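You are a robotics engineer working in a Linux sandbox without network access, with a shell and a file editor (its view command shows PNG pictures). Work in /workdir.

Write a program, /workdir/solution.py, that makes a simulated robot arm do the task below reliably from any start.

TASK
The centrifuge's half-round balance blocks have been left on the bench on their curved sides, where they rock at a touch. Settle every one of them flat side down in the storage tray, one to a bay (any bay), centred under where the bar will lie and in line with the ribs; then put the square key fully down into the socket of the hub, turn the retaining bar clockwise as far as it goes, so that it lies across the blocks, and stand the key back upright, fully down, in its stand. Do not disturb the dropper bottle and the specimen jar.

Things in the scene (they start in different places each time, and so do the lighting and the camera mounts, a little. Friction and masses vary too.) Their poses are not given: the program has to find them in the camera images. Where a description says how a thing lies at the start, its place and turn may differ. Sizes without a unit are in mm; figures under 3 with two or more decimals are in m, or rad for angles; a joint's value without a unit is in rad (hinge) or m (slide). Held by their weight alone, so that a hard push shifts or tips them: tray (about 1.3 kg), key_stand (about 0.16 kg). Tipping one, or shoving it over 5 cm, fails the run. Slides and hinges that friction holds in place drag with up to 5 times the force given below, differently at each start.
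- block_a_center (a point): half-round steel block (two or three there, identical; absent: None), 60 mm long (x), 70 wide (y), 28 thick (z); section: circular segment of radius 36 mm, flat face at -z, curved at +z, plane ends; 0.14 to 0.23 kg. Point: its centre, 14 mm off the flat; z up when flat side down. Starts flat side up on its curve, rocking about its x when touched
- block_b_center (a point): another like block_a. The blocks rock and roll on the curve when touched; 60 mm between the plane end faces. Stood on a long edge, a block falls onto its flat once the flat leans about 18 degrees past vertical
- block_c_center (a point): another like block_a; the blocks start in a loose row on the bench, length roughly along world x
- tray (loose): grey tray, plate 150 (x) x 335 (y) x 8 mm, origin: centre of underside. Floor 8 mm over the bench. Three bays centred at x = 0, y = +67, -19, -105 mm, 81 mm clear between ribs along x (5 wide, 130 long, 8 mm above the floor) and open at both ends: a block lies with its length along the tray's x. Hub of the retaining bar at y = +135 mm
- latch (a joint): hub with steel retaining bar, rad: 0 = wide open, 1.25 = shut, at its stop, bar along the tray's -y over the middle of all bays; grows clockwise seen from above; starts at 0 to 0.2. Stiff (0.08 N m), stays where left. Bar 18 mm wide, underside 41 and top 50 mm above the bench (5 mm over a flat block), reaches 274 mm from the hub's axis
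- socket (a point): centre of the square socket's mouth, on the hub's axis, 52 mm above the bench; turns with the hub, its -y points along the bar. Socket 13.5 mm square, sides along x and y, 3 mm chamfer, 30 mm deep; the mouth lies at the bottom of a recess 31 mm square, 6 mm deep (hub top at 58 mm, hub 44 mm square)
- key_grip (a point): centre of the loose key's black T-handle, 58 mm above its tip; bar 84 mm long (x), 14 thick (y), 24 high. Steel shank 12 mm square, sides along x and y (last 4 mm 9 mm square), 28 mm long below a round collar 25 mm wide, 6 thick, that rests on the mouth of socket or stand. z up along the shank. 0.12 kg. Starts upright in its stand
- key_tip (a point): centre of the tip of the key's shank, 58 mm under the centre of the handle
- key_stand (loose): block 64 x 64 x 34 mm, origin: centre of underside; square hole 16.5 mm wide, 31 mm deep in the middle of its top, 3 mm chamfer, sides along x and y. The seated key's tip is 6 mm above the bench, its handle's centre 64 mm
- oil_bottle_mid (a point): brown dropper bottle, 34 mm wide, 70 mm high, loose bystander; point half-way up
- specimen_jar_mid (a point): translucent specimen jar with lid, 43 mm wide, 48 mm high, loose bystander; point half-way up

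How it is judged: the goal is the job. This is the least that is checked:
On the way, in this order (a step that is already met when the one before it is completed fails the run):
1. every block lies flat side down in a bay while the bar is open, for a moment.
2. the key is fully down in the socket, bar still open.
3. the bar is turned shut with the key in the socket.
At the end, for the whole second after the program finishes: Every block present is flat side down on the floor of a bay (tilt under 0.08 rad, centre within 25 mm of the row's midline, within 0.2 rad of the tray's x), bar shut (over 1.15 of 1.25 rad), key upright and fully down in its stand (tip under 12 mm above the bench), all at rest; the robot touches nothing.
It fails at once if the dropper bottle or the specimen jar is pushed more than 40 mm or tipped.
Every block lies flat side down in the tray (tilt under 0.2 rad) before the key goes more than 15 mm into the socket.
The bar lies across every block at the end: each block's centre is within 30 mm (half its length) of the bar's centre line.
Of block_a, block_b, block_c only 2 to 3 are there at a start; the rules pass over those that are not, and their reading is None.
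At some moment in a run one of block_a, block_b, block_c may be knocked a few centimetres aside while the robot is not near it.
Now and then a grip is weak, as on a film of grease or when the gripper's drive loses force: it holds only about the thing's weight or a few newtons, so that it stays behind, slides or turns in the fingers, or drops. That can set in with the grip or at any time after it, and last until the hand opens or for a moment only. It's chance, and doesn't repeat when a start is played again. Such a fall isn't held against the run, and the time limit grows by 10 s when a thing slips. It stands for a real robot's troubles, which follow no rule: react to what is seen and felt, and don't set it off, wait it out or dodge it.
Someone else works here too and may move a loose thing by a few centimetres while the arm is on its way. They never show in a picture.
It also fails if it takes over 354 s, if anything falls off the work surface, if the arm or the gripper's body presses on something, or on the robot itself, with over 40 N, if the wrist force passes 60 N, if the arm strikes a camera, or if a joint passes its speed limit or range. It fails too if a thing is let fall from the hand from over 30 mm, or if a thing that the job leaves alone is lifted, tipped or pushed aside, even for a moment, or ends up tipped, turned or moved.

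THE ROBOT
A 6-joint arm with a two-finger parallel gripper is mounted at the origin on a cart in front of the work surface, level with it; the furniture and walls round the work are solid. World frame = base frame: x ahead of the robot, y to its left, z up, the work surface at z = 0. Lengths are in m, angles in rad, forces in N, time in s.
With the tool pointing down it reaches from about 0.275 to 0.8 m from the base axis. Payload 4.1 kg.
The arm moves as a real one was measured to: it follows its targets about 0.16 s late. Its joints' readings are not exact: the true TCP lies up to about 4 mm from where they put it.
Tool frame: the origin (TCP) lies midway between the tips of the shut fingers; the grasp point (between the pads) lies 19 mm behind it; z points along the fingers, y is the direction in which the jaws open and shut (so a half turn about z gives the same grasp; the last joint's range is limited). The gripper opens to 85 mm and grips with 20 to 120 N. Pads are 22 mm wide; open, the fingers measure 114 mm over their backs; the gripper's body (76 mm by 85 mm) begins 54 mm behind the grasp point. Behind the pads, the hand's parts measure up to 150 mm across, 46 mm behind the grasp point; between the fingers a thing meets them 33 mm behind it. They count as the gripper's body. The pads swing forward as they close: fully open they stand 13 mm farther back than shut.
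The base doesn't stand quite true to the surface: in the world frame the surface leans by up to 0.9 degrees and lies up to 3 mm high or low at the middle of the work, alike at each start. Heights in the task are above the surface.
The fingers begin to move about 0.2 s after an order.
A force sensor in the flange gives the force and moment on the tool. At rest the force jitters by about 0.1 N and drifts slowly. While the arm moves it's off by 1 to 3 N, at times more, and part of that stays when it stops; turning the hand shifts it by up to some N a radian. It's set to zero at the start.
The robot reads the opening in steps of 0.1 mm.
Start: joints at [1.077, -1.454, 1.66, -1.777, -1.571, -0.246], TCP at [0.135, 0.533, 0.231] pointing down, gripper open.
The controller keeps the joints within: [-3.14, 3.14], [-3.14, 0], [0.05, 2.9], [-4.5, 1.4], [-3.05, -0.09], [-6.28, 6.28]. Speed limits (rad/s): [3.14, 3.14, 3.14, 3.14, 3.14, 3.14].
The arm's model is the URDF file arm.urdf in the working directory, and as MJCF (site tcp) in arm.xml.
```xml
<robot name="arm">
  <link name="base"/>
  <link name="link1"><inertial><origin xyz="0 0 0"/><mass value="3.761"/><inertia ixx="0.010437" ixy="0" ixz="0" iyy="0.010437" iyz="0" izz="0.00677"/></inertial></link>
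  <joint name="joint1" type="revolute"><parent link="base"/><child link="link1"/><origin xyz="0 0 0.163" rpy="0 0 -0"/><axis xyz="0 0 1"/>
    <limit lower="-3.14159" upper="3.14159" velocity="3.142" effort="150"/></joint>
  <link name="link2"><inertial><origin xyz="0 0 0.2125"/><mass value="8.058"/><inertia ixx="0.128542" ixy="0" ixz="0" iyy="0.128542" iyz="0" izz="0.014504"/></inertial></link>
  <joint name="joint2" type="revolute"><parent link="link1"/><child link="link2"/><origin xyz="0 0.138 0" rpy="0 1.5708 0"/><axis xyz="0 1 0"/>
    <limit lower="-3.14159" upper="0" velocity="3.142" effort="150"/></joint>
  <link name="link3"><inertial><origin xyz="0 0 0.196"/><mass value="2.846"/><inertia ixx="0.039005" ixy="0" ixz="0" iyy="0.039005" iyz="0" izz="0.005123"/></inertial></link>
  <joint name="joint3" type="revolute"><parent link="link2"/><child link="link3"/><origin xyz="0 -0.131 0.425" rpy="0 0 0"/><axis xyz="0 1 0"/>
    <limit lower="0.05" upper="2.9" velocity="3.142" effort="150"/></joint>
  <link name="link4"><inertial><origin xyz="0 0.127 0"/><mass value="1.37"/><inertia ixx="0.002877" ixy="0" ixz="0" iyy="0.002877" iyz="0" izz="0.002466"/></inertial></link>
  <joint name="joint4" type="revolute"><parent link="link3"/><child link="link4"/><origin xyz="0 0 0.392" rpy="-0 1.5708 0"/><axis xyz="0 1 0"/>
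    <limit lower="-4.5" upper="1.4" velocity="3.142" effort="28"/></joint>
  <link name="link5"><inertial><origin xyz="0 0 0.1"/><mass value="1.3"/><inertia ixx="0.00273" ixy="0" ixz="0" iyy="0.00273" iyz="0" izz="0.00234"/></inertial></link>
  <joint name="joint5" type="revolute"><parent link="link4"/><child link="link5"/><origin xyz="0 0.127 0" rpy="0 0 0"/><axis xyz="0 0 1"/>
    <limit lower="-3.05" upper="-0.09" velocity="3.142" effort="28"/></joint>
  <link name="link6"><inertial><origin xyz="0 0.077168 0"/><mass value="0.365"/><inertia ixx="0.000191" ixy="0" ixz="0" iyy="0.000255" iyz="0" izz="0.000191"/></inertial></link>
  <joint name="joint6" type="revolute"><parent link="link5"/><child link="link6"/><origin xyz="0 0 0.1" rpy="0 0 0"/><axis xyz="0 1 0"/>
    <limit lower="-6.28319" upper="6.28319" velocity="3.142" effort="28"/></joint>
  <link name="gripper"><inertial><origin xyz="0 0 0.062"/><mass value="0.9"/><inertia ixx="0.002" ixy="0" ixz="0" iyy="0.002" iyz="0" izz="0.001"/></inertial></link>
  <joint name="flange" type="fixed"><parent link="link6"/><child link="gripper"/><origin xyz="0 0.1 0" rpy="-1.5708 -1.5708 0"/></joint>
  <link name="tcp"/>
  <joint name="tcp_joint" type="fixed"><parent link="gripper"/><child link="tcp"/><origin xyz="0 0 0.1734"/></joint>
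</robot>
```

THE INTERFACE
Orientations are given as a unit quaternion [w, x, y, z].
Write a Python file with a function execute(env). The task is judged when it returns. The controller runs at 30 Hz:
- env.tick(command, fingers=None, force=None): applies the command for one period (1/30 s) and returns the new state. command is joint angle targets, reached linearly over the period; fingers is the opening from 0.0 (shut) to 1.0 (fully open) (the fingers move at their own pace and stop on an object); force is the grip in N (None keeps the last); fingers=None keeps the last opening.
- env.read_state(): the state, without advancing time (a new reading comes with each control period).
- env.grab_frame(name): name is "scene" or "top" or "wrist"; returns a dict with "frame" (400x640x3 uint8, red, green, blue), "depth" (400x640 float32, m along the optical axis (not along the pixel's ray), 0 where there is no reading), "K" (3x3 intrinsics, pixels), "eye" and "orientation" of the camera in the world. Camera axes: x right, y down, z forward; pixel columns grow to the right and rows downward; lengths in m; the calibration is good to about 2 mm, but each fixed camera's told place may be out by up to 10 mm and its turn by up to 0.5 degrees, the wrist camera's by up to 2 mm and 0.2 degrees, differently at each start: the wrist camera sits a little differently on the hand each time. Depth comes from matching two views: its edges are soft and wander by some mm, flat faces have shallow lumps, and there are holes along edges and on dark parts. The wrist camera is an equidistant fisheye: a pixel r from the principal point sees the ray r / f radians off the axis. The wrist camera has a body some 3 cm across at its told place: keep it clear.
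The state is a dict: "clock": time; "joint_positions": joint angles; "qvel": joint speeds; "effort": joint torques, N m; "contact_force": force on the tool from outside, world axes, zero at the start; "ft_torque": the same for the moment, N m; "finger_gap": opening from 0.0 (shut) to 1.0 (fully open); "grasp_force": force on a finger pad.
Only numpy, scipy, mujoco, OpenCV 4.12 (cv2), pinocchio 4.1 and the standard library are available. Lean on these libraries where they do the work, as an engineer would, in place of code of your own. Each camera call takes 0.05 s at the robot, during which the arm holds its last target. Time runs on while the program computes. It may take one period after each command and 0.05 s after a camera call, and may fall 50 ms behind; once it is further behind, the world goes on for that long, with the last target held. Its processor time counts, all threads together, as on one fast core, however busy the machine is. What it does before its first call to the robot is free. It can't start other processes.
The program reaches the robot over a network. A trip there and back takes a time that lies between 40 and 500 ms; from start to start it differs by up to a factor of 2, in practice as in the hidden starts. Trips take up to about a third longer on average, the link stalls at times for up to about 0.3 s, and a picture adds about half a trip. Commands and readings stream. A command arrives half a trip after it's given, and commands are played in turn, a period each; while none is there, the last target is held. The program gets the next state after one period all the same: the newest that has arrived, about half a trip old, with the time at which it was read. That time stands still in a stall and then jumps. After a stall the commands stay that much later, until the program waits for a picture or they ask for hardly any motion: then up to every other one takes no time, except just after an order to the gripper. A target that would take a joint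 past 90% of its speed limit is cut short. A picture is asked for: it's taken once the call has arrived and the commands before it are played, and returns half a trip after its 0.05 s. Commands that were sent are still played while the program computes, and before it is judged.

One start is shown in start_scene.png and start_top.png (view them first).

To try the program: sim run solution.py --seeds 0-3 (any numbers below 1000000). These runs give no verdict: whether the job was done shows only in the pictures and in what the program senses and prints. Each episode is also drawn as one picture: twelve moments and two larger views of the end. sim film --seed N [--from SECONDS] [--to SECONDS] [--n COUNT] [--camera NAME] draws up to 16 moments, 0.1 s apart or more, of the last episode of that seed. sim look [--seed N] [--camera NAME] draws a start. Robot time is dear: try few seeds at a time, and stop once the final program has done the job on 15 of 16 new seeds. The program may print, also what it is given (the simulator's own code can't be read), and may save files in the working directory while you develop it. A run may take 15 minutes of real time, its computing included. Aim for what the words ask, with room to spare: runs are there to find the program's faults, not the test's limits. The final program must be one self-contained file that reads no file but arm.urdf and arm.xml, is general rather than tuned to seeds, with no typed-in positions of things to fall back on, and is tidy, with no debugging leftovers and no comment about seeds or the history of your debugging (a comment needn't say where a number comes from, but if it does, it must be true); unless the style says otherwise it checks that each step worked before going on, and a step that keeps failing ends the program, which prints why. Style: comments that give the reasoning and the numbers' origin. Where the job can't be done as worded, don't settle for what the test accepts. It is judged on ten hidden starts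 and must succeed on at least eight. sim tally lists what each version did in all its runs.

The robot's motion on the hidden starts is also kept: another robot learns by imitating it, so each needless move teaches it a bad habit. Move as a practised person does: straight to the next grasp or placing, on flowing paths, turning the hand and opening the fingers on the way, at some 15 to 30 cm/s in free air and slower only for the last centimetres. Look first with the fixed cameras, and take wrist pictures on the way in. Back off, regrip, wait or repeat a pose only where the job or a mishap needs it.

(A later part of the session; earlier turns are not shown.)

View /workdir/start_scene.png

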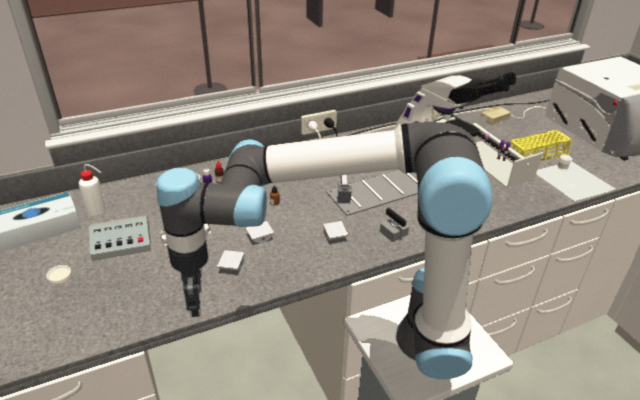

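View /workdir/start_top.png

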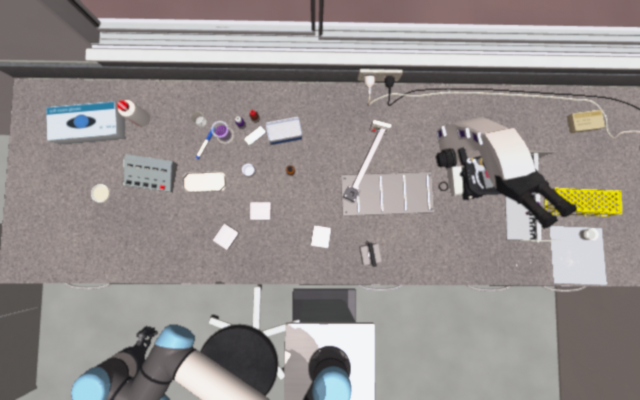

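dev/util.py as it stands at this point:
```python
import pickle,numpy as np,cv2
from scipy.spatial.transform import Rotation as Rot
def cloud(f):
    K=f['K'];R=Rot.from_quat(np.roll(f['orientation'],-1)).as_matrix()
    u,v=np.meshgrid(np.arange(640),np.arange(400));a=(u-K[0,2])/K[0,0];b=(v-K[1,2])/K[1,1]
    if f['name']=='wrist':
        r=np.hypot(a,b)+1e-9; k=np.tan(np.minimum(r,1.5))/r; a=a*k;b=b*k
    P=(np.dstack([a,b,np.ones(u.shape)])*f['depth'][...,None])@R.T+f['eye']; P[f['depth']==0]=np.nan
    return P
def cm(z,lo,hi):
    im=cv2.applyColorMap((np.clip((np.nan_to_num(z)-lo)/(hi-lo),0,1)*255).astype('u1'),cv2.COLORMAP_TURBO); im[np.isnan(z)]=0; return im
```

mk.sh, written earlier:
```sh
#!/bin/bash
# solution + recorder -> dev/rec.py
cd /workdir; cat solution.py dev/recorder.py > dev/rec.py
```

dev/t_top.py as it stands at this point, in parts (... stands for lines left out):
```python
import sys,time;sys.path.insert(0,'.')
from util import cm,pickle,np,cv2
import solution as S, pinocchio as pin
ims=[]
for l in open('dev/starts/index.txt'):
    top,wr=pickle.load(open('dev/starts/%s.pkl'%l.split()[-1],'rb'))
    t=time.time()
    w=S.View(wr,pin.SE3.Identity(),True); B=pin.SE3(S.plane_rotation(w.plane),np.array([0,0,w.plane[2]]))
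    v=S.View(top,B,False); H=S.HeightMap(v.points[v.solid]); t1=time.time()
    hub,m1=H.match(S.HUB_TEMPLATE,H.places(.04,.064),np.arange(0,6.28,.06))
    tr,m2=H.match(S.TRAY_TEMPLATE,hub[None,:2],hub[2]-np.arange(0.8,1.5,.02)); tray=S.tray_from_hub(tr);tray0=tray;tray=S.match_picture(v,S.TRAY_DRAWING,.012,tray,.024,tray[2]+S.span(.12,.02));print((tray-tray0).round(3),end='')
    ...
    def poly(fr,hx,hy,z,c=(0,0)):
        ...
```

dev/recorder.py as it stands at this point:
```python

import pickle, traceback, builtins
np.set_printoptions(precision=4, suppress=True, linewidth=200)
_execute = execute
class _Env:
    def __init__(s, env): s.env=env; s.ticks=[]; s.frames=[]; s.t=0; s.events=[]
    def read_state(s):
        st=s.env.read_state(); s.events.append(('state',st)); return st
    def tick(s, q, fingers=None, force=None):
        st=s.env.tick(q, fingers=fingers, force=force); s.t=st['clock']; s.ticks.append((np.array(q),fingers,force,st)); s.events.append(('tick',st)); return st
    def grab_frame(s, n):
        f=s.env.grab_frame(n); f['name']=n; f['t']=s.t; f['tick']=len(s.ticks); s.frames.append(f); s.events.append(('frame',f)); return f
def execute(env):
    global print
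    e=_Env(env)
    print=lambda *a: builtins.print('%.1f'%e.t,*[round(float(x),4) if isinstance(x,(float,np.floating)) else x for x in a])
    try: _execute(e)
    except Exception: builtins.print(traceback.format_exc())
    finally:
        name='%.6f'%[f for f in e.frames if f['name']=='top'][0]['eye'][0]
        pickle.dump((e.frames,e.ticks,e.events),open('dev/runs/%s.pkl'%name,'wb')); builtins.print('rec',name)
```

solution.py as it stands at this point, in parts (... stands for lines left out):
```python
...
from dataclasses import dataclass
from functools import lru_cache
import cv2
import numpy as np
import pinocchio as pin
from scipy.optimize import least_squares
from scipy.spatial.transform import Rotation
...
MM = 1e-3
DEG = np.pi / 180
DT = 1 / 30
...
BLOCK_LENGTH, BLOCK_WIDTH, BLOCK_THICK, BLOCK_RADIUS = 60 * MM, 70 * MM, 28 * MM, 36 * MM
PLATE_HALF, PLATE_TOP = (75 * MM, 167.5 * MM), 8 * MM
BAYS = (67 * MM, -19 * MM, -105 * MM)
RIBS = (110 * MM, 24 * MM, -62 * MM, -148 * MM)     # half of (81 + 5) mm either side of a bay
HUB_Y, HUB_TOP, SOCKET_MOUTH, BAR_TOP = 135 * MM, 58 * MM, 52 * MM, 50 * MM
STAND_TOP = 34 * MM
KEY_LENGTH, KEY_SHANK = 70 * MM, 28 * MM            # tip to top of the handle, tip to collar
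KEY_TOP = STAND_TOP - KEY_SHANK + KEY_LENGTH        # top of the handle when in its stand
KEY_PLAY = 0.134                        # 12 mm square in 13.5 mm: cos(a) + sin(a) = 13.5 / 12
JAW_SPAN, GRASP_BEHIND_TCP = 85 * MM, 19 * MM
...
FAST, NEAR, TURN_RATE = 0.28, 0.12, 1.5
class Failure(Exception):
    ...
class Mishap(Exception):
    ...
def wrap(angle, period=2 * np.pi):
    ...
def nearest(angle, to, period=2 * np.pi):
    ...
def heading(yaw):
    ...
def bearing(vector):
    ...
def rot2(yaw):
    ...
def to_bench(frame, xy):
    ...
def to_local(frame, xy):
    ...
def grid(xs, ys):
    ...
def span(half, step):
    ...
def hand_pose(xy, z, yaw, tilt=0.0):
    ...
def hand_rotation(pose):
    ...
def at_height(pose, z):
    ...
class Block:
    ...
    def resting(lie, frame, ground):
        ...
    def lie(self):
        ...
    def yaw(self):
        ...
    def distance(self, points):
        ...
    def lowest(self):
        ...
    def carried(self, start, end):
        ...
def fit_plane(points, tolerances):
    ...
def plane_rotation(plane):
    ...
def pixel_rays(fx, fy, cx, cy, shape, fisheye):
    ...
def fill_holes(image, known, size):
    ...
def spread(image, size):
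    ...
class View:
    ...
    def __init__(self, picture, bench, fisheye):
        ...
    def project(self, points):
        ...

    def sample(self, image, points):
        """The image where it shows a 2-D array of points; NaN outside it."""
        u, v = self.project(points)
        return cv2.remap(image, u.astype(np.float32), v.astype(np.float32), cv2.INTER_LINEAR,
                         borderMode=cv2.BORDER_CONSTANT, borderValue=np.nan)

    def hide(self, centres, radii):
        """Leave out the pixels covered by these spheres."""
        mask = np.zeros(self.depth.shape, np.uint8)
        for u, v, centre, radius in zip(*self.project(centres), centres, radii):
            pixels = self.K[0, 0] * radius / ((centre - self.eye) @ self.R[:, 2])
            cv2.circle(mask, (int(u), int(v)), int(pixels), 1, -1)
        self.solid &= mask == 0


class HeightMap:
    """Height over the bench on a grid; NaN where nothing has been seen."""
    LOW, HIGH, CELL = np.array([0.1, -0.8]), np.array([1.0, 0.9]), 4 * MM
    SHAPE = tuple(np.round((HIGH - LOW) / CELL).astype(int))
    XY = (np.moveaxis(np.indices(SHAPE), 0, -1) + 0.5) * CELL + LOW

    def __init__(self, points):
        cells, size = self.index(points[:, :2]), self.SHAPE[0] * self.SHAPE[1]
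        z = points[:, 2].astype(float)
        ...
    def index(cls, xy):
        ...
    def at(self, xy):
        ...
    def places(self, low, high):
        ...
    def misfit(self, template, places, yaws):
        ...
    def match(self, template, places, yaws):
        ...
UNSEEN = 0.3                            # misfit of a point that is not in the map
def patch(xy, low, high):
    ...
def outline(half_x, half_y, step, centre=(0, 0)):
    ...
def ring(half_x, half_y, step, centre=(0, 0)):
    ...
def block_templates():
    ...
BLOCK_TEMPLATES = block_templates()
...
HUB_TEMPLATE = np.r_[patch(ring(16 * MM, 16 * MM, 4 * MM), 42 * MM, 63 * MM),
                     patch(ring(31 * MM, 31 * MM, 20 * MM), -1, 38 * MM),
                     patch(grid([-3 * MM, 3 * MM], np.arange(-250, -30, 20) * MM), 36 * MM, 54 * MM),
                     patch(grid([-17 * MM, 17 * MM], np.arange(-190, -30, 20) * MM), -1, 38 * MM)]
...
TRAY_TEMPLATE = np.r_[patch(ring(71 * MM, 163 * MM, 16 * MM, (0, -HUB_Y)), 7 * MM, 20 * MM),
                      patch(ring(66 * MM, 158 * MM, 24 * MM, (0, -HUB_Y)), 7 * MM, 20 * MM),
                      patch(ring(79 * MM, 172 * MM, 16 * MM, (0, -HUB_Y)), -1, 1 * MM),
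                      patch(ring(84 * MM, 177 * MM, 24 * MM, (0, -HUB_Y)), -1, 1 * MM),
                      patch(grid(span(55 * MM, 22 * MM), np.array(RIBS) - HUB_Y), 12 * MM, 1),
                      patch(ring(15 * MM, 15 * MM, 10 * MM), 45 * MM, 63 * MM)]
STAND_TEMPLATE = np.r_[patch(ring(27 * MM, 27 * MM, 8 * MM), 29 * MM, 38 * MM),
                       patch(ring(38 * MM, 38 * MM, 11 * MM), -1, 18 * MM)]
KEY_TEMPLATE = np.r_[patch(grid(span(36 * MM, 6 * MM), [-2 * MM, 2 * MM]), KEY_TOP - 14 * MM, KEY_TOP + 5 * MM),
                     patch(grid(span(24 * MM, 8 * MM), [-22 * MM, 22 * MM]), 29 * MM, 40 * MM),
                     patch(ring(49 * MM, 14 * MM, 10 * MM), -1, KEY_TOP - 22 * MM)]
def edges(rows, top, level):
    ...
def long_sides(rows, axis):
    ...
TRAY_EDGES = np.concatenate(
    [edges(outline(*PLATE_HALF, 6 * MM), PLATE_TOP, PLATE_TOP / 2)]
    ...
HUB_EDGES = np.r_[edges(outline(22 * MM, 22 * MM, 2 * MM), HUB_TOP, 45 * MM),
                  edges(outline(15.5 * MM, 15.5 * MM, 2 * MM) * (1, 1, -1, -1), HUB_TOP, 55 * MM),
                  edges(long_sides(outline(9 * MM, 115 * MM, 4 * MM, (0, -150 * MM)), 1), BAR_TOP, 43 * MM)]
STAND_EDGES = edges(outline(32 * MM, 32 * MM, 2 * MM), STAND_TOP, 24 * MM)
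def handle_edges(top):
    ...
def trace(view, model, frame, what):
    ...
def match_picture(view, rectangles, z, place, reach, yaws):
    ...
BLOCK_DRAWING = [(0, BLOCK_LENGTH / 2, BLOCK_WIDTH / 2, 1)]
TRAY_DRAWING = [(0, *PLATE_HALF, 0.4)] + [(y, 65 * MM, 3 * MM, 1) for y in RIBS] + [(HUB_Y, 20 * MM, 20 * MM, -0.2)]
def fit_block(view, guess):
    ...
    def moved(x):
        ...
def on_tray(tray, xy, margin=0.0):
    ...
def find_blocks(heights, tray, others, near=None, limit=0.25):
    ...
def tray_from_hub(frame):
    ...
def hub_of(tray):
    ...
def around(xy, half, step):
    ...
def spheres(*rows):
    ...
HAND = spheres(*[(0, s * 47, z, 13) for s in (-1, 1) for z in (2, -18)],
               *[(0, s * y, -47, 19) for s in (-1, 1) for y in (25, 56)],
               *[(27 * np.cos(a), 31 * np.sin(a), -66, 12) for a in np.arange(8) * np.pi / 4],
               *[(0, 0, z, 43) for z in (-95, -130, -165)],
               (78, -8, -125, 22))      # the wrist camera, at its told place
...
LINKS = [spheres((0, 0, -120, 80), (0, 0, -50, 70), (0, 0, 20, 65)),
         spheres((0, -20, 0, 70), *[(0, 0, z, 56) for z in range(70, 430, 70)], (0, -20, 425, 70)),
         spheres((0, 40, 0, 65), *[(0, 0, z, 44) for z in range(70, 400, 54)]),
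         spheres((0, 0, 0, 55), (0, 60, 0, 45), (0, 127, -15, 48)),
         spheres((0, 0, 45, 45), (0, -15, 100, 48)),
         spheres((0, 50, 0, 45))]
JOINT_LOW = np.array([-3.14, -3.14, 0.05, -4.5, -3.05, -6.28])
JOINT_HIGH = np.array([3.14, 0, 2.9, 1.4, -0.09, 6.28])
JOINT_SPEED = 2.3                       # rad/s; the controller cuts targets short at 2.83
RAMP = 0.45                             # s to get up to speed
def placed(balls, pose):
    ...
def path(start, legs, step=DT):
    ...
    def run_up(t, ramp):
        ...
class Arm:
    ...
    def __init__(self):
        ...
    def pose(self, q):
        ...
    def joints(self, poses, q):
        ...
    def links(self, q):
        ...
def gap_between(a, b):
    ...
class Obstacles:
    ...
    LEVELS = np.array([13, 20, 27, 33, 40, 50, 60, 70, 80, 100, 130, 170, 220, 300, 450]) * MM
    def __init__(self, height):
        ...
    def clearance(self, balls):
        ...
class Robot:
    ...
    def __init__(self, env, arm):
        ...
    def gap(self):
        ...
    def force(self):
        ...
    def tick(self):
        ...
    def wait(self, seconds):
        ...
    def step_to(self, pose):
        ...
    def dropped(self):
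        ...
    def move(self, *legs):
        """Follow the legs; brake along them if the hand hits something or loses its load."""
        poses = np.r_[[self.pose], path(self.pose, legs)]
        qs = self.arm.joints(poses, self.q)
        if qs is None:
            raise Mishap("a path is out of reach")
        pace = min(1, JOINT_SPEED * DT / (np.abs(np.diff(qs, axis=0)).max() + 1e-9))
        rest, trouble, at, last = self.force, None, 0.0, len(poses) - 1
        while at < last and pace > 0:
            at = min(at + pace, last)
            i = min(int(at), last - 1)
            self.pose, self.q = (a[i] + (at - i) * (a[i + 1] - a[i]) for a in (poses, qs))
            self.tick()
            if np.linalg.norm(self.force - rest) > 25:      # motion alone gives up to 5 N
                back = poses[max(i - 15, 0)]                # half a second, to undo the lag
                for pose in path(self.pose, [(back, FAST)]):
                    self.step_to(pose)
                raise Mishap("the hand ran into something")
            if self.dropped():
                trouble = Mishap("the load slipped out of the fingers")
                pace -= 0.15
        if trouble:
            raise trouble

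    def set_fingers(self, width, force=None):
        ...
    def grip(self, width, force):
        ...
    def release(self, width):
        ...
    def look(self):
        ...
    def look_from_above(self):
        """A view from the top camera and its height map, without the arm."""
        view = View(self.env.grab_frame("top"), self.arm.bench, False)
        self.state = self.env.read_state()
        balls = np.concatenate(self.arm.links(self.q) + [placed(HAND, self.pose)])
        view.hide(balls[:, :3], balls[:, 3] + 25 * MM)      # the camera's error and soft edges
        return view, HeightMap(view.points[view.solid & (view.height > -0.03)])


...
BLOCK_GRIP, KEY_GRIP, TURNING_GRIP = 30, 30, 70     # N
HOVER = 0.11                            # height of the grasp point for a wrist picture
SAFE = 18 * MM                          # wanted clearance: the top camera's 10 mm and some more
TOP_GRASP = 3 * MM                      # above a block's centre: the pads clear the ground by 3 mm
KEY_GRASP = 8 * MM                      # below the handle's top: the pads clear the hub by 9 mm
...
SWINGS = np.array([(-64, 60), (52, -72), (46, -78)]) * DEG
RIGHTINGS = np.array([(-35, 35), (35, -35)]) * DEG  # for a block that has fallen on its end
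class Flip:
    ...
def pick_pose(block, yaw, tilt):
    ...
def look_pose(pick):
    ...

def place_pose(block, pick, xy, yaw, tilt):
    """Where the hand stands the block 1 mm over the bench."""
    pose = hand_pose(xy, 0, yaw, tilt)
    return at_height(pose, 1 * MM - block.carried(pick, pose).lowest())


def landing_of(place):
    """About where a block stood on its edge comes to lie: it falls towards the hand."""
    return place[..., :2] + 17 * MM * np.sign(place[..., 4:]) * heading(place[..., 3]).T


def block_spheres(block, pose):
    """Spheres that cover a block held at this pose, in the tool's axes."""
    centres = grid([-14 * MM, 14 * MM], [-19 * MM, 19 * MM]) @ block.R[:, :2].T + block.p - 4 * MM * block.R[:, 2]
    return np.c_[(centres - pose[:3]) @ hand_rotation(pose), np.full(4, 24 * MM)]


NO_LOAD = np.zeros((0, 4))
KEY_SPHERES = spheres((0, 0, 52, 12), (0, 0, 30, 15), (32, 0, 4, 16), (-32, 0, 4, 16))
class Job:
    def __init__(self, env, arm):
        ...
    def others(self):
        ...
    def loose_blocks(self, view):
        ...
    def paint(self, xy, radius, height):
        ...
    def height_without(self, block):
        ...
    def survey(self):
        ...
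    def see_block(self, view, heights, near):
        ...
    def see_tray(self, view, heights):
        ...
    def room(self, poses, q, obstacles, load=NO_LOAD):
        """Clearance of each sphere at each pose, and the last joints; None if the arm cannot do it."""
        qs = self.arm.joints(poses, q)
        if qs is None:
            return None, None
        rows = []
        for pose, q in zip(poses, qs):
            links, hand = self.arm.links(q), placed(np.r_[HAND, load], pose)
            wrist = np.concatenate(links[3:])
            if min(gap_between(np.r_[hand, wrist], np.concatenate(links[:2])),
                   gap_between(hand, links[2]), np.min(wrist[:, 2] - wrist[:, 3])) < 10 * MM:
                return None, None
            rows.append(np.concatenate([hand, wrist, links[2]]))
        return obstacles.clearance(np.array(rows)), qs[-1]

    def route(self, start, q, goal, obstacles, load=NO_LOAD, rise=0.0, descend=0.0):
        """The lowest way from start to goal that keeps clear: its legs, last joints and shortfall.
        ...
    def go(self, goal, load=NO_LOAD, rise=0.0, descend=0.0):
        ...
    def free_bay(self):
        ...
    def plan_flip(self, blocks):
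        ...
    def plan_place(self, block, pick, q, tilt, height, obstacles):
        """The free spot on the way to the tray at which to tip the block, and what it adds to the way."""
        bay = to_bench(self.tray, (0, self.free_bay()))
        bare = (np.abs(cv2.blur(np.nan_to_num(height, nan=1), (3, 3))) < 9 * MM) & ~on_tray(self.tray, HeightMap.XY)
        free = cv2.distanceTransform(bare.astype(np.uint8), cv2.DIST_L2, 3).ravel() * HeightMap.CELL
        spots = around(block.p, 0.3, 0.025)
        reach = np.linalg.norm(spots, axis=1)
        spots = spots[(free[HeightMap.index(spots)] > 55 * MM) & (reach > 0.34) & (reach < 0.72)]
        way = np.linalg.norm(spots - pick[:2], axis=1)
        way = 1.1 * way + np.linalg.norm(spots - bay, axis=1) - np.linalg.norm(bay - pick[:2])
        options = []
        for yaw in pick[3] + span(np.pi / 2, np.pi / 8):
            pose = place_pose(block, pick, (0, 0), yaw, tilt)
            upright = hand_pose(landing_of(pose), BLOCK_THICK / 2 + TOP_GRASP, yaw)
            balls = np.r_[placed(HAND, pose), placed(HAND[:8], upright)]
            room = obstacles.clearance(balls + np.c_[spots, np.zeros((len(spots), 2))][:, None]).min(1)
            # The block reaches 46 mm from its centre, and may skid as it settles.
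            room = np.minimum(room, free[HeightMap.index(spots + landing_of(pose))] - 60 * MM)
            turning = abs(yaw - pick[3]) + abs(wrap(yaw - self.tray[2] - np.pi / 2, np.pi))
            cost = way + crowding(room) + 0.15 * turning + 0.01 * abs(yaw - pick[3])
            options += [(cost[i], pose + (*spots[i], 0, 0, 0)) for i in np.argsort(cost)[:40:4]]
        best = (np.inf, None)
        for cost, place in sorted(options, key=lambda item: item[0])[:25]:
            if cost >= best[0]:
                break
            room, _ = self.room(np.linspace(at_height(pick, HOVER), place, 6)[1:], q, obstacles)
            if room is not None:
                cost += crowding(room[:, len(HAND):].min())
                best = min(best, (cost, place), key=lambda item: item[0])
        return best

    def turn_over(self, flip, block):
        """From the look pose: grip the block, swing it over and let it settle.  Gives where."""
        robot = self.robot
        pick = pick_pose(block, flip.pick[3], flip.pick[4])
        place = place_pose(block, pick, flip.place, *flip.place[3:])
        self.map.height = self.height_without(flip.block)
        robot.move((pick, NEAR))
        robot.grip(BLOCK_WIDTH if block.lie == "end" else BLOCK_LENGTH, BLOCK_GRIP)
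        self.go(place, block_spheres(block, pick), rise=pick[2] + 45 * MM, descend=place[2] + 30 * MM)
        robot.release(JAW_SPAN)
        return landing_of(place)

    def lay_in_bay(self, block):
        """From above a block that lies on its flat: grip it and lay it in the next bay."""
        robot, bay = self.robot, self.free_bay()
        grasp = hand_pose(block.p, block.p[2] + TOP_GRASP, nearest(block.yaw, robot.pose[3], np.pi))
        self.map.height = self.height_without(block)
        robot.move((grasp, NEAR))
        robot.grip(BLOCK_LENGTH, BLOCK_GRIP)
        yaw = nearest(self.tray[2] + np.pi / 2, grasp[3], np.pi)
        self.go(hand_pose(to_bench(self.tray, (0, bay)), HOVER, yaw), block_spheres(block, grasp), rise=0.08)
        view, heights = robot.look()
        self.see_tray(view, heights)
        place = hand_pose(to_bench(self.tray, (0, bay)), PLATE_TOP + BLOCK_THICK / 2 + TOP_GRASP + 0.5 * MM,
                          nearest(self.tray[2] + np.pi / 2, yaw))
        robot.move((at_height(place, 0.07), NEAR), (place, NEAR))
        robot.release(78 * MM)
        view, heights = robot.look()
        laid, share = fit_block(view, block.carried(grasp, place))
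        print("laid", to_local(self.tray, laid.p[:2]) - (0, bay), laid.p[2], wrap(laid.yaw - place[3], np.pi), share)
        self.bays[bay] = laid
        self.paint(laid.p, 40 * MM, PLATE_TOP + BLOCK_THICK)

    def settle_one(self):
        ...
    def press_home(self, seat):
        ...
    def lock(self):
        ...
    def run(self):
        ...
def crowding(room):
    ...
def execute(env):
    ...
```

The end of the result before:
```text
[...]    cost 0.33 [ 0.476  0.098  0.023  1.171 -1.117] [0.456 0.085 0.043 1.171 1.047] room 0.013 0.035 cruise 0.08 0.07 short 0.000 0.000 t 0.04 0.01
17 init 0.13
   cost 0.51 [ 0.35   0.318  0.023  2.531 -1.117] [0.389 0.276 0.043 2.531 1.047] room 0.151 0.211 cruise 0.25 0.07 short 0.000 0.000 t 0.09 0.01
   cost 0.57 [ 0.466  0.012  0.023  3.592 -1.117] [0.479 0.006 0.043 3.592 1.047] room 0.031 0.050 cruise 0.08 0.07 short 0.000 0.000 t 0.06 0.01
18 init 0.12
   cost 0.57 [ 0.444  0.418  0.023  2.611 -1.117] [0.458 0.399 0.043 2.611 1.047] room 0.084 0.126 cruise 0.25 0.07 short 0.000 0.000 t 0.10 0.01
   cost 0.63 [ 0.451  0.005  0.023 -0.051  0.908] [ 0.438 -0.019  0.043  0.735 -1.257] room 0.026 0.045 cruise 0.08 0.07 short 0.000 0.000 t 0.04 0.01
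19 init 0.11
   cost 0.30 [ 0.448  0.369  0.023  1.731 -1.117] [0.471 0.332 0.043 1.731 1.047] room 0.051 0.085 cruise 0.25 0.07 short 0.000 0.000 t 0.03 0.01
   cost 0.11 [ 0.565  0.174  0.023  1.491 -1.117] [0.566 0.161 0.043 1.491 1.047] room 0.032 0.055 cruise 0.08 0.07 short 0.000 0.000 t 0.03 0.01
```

```bash
cd /workdir; dev/mk.sh; time sim run dev/rec.py --seeds 0
```

```text
seed 0: ran (33.99 s, 0.5 s of it while the program computed)
  peaks (forces smoothed over 0.04 s; joint_speed as a share of its limit): {'wrist_N': 12.25, 'joint_speed': 0.58}
  printed:
    2.8 flip 0.304 [ 0.518   0.309   0.023   1.5708 -1.117 ] [0.518  0.297  0.0434 1.5708 1.0472] curve [-0.0013 -0.0105 -0.0002] 0.0516 [ 0.009   0.0357 -0.9993]
    8.9 landed flat [ 0.0009 -0.0147] 0.014 0.0307 [-0.0006  0.      1.    ]
    14.7 laid [-0.0016 -0.0003] 0.022 0.0044 0.9775
    18.7 flip 13.4591 [ 0.4143  0.388   0.023   3.5124 -1.117 ] [0.5021 0.2583 0.0434 4.2978 1.0472] curve [ 0.0004 -0.0082 -0.0002] 0.1221 [ 0.0006 -0.0324 -0.9995]
    27.6 landed flat [0.0081 0.0239] 0.014 0.0079 [-0.0001 -0.      1.    ]
    32.2 Stopped: a path is out of reach.
    rec 0.432632
seed 0 drawn, picture: /workdir/pics/film_22_0.png
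1 run

real	0m33.649s
user	0m0.022s
sys	0m0.004s
```

View /workdir/pics/film_22_0.png

```bash
cd /workdir; cat > dev/frames.py <<'E'
import sys;sys.path.insert(0,'.')
from util import *
def rid(s):
    return open('dev/starts/index.txt').readlines()[int(s)].split()[-1] if s.isdigit() else s
def load(s): return pickle.load(open('dev/runs/%s.pkl'%rid(s),'rb'))
if __name__=='__main__':
    fr,ticks,ev=load(sys.argv[1])
    idx=[int(i) for i in sys.argv[2].split(',')] if len(sys.argv)>2 else range(len(fr))
    print([(i,f['name'],round(f['t'],1)) for i,f in enumerate(fr)])
    ims=[]
    for i in idx:
        f=fr[i];im=np.hstack([f['frame'][...,::-1],cm(cloud(f)[...,2],-.01,.16)]).copy();cv2.putText(im,'%d %.1f'%(i,f['t']),(5,20),0,.7,(0,255,255),2);ims.append(im)
    cv2.imwrite('dev/a.png',np.vstack(ims))
E
python3 dev/frames.py 0 2,3,4,5,6
```

View /workdir/dev/a.png

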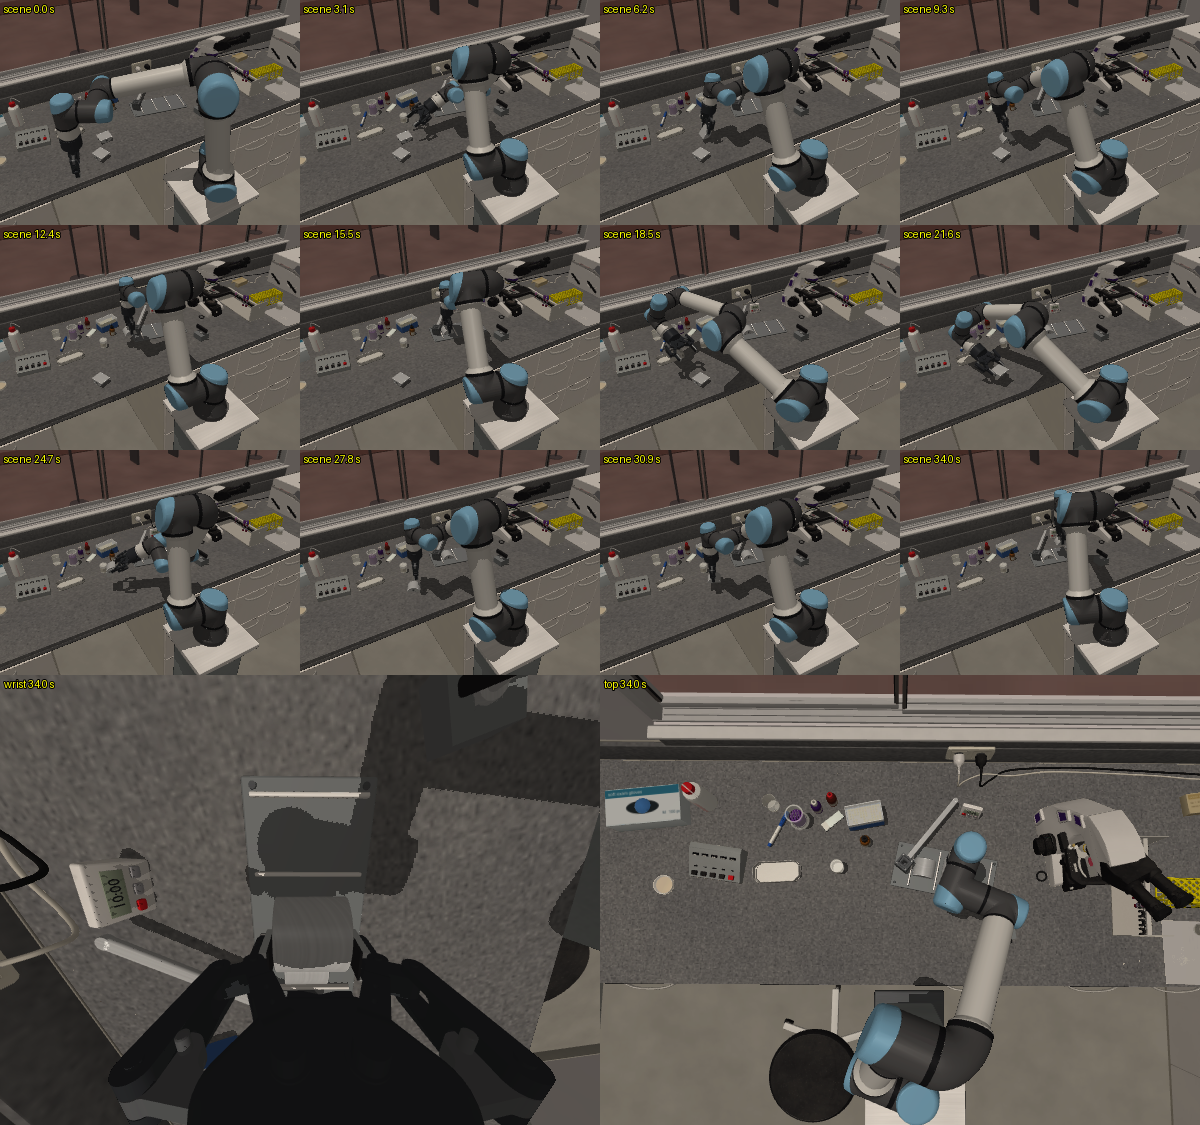

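```text
[(0, 'wrist', 0), (1, 'top', 0), (2, 'wrist', 2.8), (3, 'wrist', 8.9), (4, 'wrist', 12.9), (5, 'wrist', 14.7), (6, 'top', 14.7), (7, 'wrist', 18.7), (8, 'wrist', 27.6), (9, 'wrist', 32.2)]
```

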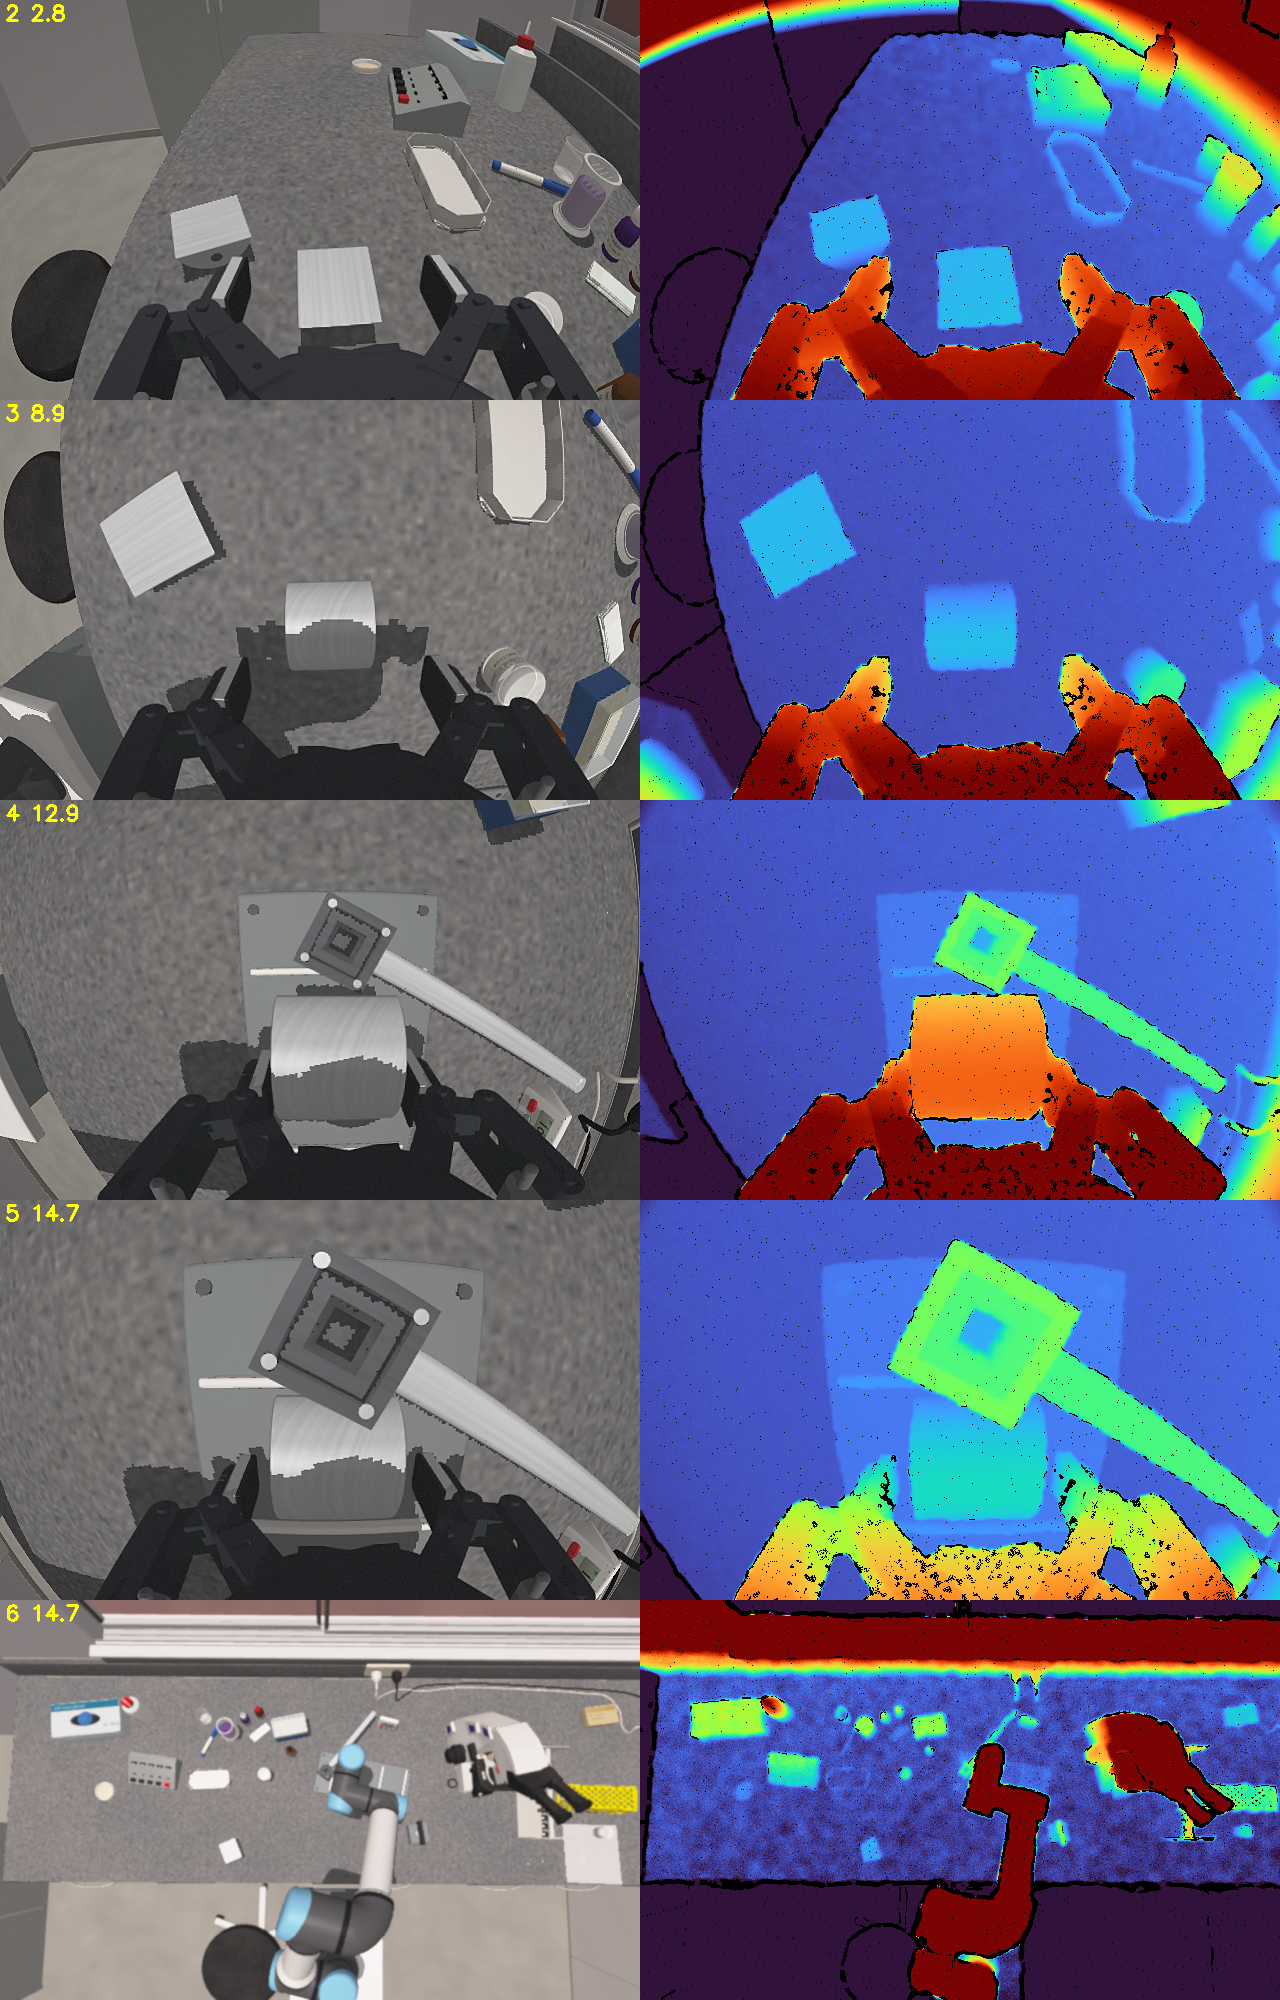

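```bash
cd /workdir; cat > dev/replay.py <<'E'
import sys;sys.path.insert(0,'.')
from frames import *
import solution as S
np.set_printoptions(precision=4, suppress=True, linewidth=200)
class End(Exception): pass
class Replay:
    def __init__(s,name): s.ev=load(name)[2]; s.i=0; s.st=s.ev[0][1]; s.n=-1
    def read_state(s):
        if s.i<len(s.ev) and s.ev[s.i][0]=='state': s.st=s.ev[s.i][1]; s.i+=1
        return s.st
    def tick(s,q,fingers=None,force=None):
        if s.i<len(s.ev) and s.ev[s.i][0]=='tick': s.st=s.ev[s.i][1]; s.i+=1
        return s.st
    def grab_frame(s,n):
        while s.i<len(s.ev):
            k,v=s.ev[s.i]; s.i+=1
            if k=='frame':
                s.n+=1
                if v['name']==n: return v
            else: s.st=v
        raise End()
def views(name):
    fr=load(name)[0]; pl=S.View(fr[0],S.pin.SE3.Identity(),True).plane; B=S.pin.SE3(S.plane_rotation(pl),np.array([0,0,pl[2]]))
    return lambda i: S.View(fr[i],B,fr[i]['name']=='wrist')
if __name__=='__main__':
    import traceback
    j=S.Job(Replay(sys.argv[1]),S.Arm())
    try: j.run()
    except Exception: traceback.print_exc()
    print('tray',j.tray,'pose',j.robot.pose,j.robot.q)
    cv2.imwrite('dev/a.png',cv2.resize(cm(j.map.height[::-1,::-1],-.01,.1),None,fx=3,fy=3,interpolation=0))
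E
cat > dev/plot.py <<'E'
import sys
from frames import *
fr,ticks,ev=load(sys.argv[1]); t=np.array([k[3]['clock'] for k in ticks])
a,b=(float(sys.argv[2]),float(sys.argv[3])) if len(sys.argv)>2 else (0,t[-1])
import solution as S
arm=S.Arm()
G=lambda k:np.array([x[3][k] for x in ticks]).reshape(len(t),-1)
P=np.array([arm.pose(q) for q in G('joint_positions')]);C=np.array([arm.pose(k[0]) for k in ticks])
sp=np.r_[0,np.linalg.norm(np.diff(C[:,:3],axis=0),axis=1)*30]
rows=[('force',G('contact_force')),('torque',G('ft_torque')),('gap mm, grip N',np.c_[G('finger_gap')*85,G('grasp_force')]),('z mm act,cmd',np.c_[P[:,2],C[:,2]]*1000),('yaw,tilt',np.c_[np.unwrap(P[:,3]),P[:,4]]),('cmd speed',sp[:,None])]
m=(t>=a)&(t<=b);W,H=1500,170;im=np.full((H*len(rows),W,3),255,'u1')
for r,(n,d) in enumerate(rows):
    d=d[m];lo,hi=d.min(),d.max()+1e-9;X=60+(t[m]-a)/(b-a)*(W-70);Y=lambda v:r*H+H-12-(v-lo)/(hi-lo)*(H-28)
    for s in np.arange(np.ceil(a),b,1 if b-a<30 else 5):
        x=int(60+(s-a)/(b-a)*(W-70));cv2.line(im,(x,r*H),(x,r*H+H),(225,225,225));cv2.putText(im,'%d'%s,(x,r*H+H-1),0,.35,(0,0,0))
    if lo<0<hi:cv2.line(im,(60,int(Y(0))),(W,int(Y(0))),(200,200,200))
    for c in range(d.shape[1]):cv2.polylines(im,[np.int32(np.c_[X,Y(d[:,c])])],False,[(0,0,255),(0,160,0),(255,0,0)][c])
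    cv2.putText(im,'%.2f  %s'%(hi,n),(2,r*H+14),0,.45,(0,0,0));cv2.putText(im,'%.2f'%lo,(2,r*H+H-12),0,.45,(0,0,0))
cv2.imwrite('dev/b.png',im)
E
python3 dev/replay.py 0; python3 dev/plot.py 0
```

View /workdir/dev/a.png

View /workdir/dev/b.png

```text
flip 0.3040367520512244 [ 0.518   0.309   0.023   1.5708 -1.117 ] [0.518  0.297  0.0434 1.5708 1.0472] curve [-0.0013 -0.0105 -0.0002] 0.05158020785719186 [ 0.009   0.0357 -0.9993]
landed flat [ 0.0009 -0.0147] 0.014008007516587177 0.030746848481197464 [-0.0006  0.      1.    ]
laid [-0.0016 -0.0003] 0.022028360640812067 0.00439546122319423 0.9775449101796407
flip 13.459097609474846 [ 0.4143  0.388   0.023   3.5124 -1.117 ] [0.5021 0.2583 0.0434 4.2978 1.0472] curve [ 0.0004 -0.0082 -0.0002] 0.12211088183442609 [ 0.0006 -0.0324 -0.9995]
landed flat [0.0081 0.0239] 0.014027423578106518 0.00790650381497393 [-0.0001 -0.      1.    ]
tray [ 0.6575 -0.0895 -0.1926] pose [ 0.655  -0.11    0.1063  4.5245  0.    ] [-0.3753 -1.0918  1.5478 -2.0319 -1.5606 -4.8998]
Traceback (most recent call last):
  File "/workdir/dev/replay.py", line 28, in <module>
    try: j.run()
         ~~~~~^^
  File "/workdir/solution.py", line 1117, in run
    self.settle_one()
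    ~~~~~~~~~~~~~~~^^
  File "/workdir/solution.py", line 1053, in settle_one
    self.lay_in_bay(block)
    ~~~~~~~~~~~~~~~^^^^^^^
  File "/workdir/solution.py", line 1032, in lay_in_bay
    robot.move((at_height(place, 0.07), NEAR), (place, NEAR))
    ~~~~~~~~~~^^^^^^^^^^^^^^^^^^^^^^^^^^^^^^^^^^^^^^^^^^^^^^^
  File "/workdir/solution.py", line 691, in move
    raise Mishap("a path is out of reach")
solution.Mishap: a path is out of reach
```

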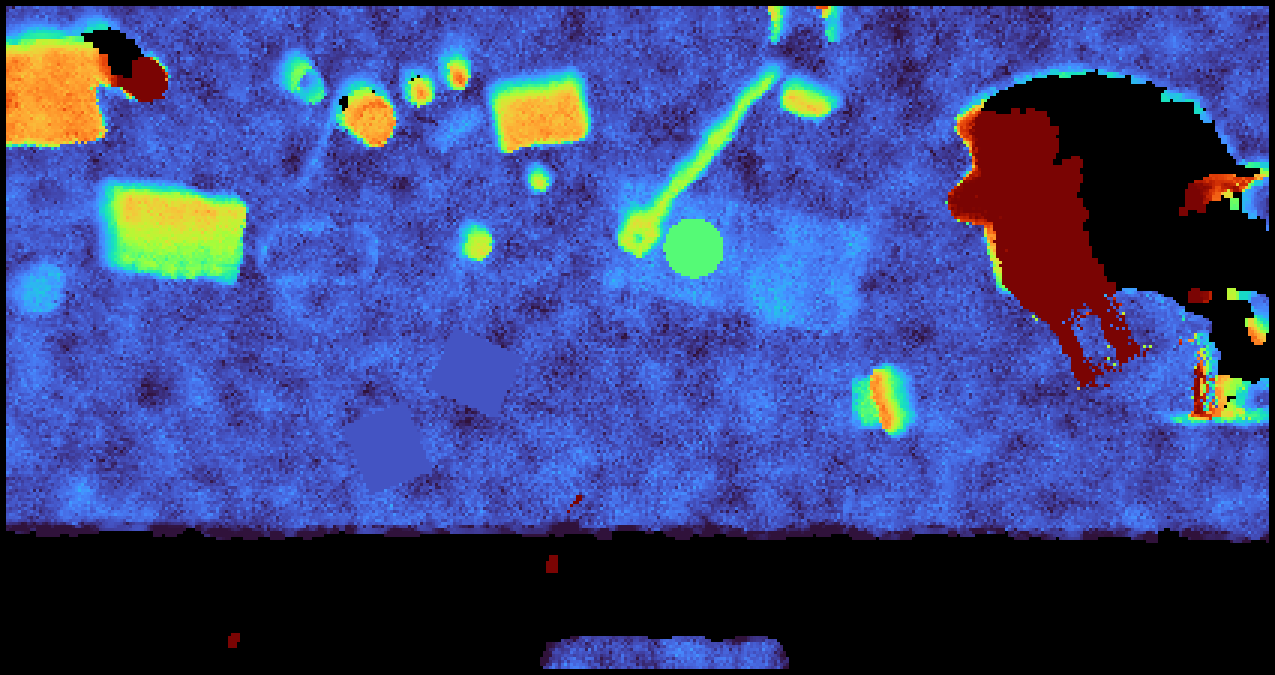

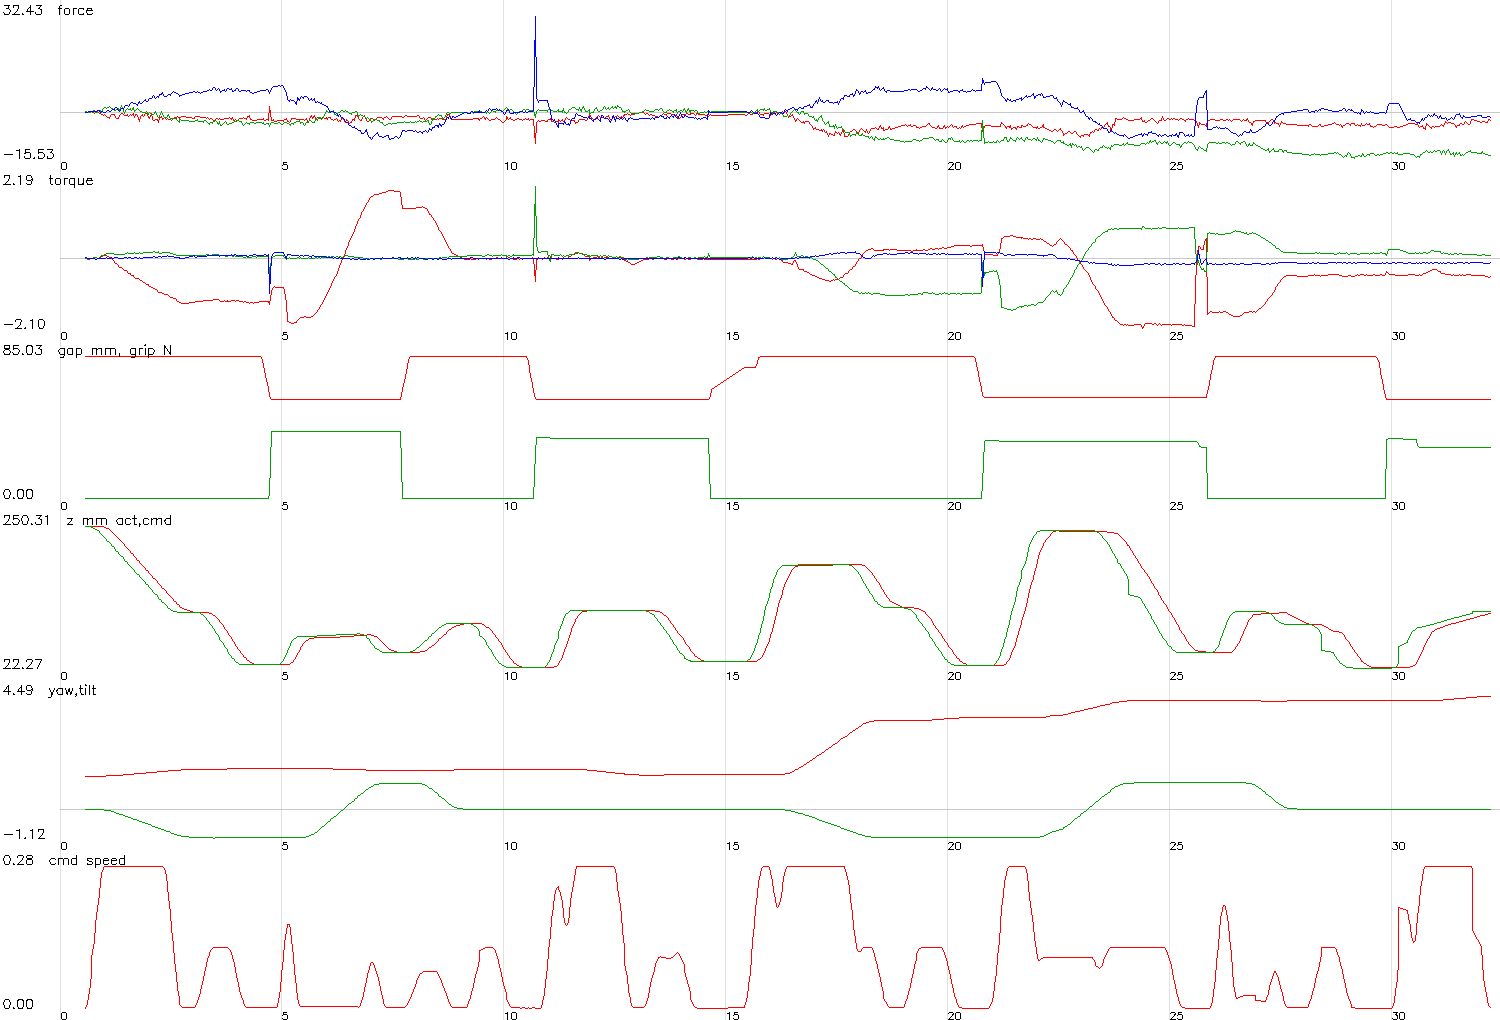

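```bash
cd /workdir; cat > dev/ed.py <<'E'
class Ed:
    def __init__(s,p='/workdir/solution.py'): s.p=p; s.s=open(p).read()
    def r(s,a,b):
        assert s.s.count(a)==1,(s.s.count(a),a); s.s=s.s.replace(a,b)
    def between(s,a,b,new):
        assert s.s.count(a)==1,(s.s.count(a),a); i=s.s.index(a); j=s.s.index(b,i+1) if b else len(s.s); s.s=s.s[:i]+new+s.s[j:]
    def w(s): open(s.p,'w').write(s.s)
E
cat > dev/e1.py <<'E'
from ed import Ed
e=Ed()
e.between('    def hide(self','\n\nclass HeightMap','''    def hide(self, centres):
        """Leave out the tall things that show at these points, and their soft edges."""
        tall = (self.height > 0.1) & (self.depth > 0)
        _, labels = cv2.connectedComponents(tall.astype(np.uint8))
        hit = [labels[int(v), int(u)] for u, v in zip(*self.project(centres))
               if 0 <= v < labels.shape[0] and 0 <= u < labels.shape[1]]
        self.solid &= spread((tall & np.isin(labels, hit)).astype(np.uint8), 11) == 0
''')
e.r('''        view.hide(balls[:, :3], balls[:, 3] + 25 * MM)      # the camera's error and soft edges
''','''        view.hide(balls[:, :3])
''')
e.r("nearest(self.tray[2] + np.pi / 2, yaw))","nearest(self.tray[2] + np.pi / 2, yaw, np.pi))")
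e.r('''            if np.linalg.norm(self.force - rest) > 25:      # motion alone gives up to 5 N
''','''            rest += 0.05 * (self.force - rest)              # the sensor drifts as the hand turns
            if np.linalg.norm(self.force - rest) > 20:      # motion alone gives up to 6 N
''')
e.between('def landing_of','def block_spheres','')
e.s=e.s.replace("landing_of(pose), BLOCK","(0, 0), BLOCK").replace("spots + landing_of(pose)","spots").replace("return landing_of(place)","return place[:2]")
e.between("            wrist = np.concatenate(links[3:])","    def route",'''            wrist = np.concatenate(links[3:])
            own = min(gap_between(np.r_[hand, wrist], np.concatenate(links[:2])),
                      gap_between(hand, links[2]), np.min(wrist[:, 2] - wrist[:, 3]))
            if own < 10 * MM:
                return None, None
            rows.append(np.r_[obstacles.clearance(np.concatenate([hand, wrist, links[2]])), own - 12 * MM])
        return np.array(rows), qs[-1]

''')
e.w()
E
python3 dev/e1.py; python3 dev/t_plan.py | awk '{print}' | cut -c1-170 | grep -E "init|NOROUTE|cost [1-9]|short 0.0[0-9][1-9]|short 0.0[1-9]|room 0.00"; dev/mk.sh; sim run dev/rec.py --seeds 0
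```

```text
0 init 0.12
1 init 0.10
2 init 0.10
3 init 0.10
4 init 0.13
5 init 0.10
6 init 0.10
7 init 0.10
8 init 0.11
9 init 0.12
10 init 0.12
11 init 0.10
12 init 0.12
13 init 0.12
   cost 2.24 [0.543 0.45  0.023 4.392 0.803] [ 0.547  0.237  0.043  4.    -1.361] room 0.003 0.029 cruise 0.08 0.07 short 0.000 0.000 t 0.08 0.01
14 init 0.12
15 init 0.09
16 init 0.11
17 init 0.10
18 init 0.10
19 init 0.10
seed 0: ran (37.73 s, 0.34 s of it while the program computed)
  peaks (forces smoothed over 0.04 s; joint_speed as a share of its limit): {'wrist_N': 8.51, 'joint_speed': 0.7}
  printed:
    2.7 flip 0.304 [ 0.518   0.309   0.023   1.5708 -1.117 ] [0.518  0.297  0.0434 1.5708 1.0472] curve [ 0.0033 -0.0102 -0.0003] 0.0455 [ 0.0018  0.0358 -0.9994]
    8.9 landed flat [0.001  0.0003] 0.014 0.0178 [-0.0044  0.      1.    ]
    14.7 laid [-0.0022 -0.0002] 0.022 -0.0155 0.9715
    17.7 flip 0.7151 [ 0.4143  0.388   0.023   3.5124 -1.117 ] [0.4271 0.3583 0.0434 3.5124 1.0472] curve [-0.0022 -0.0067 -0.0001] 0.0465 [-0.0106 -0.0295 -0.9995]
    25.3 landed flat [-0.0064  0.0002] 0.014 -0.0153 [-0.0048  0.0001  1.    ]
    32.1 laid [-0.0003 -0.0003] 0.022 0.0036 1.0
    36.1 Stopped: the key is not where it was expected.
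    rec 0.432632
seed 0 drawn, picture: /workdir/pics/film_23_0.png
1 run
```

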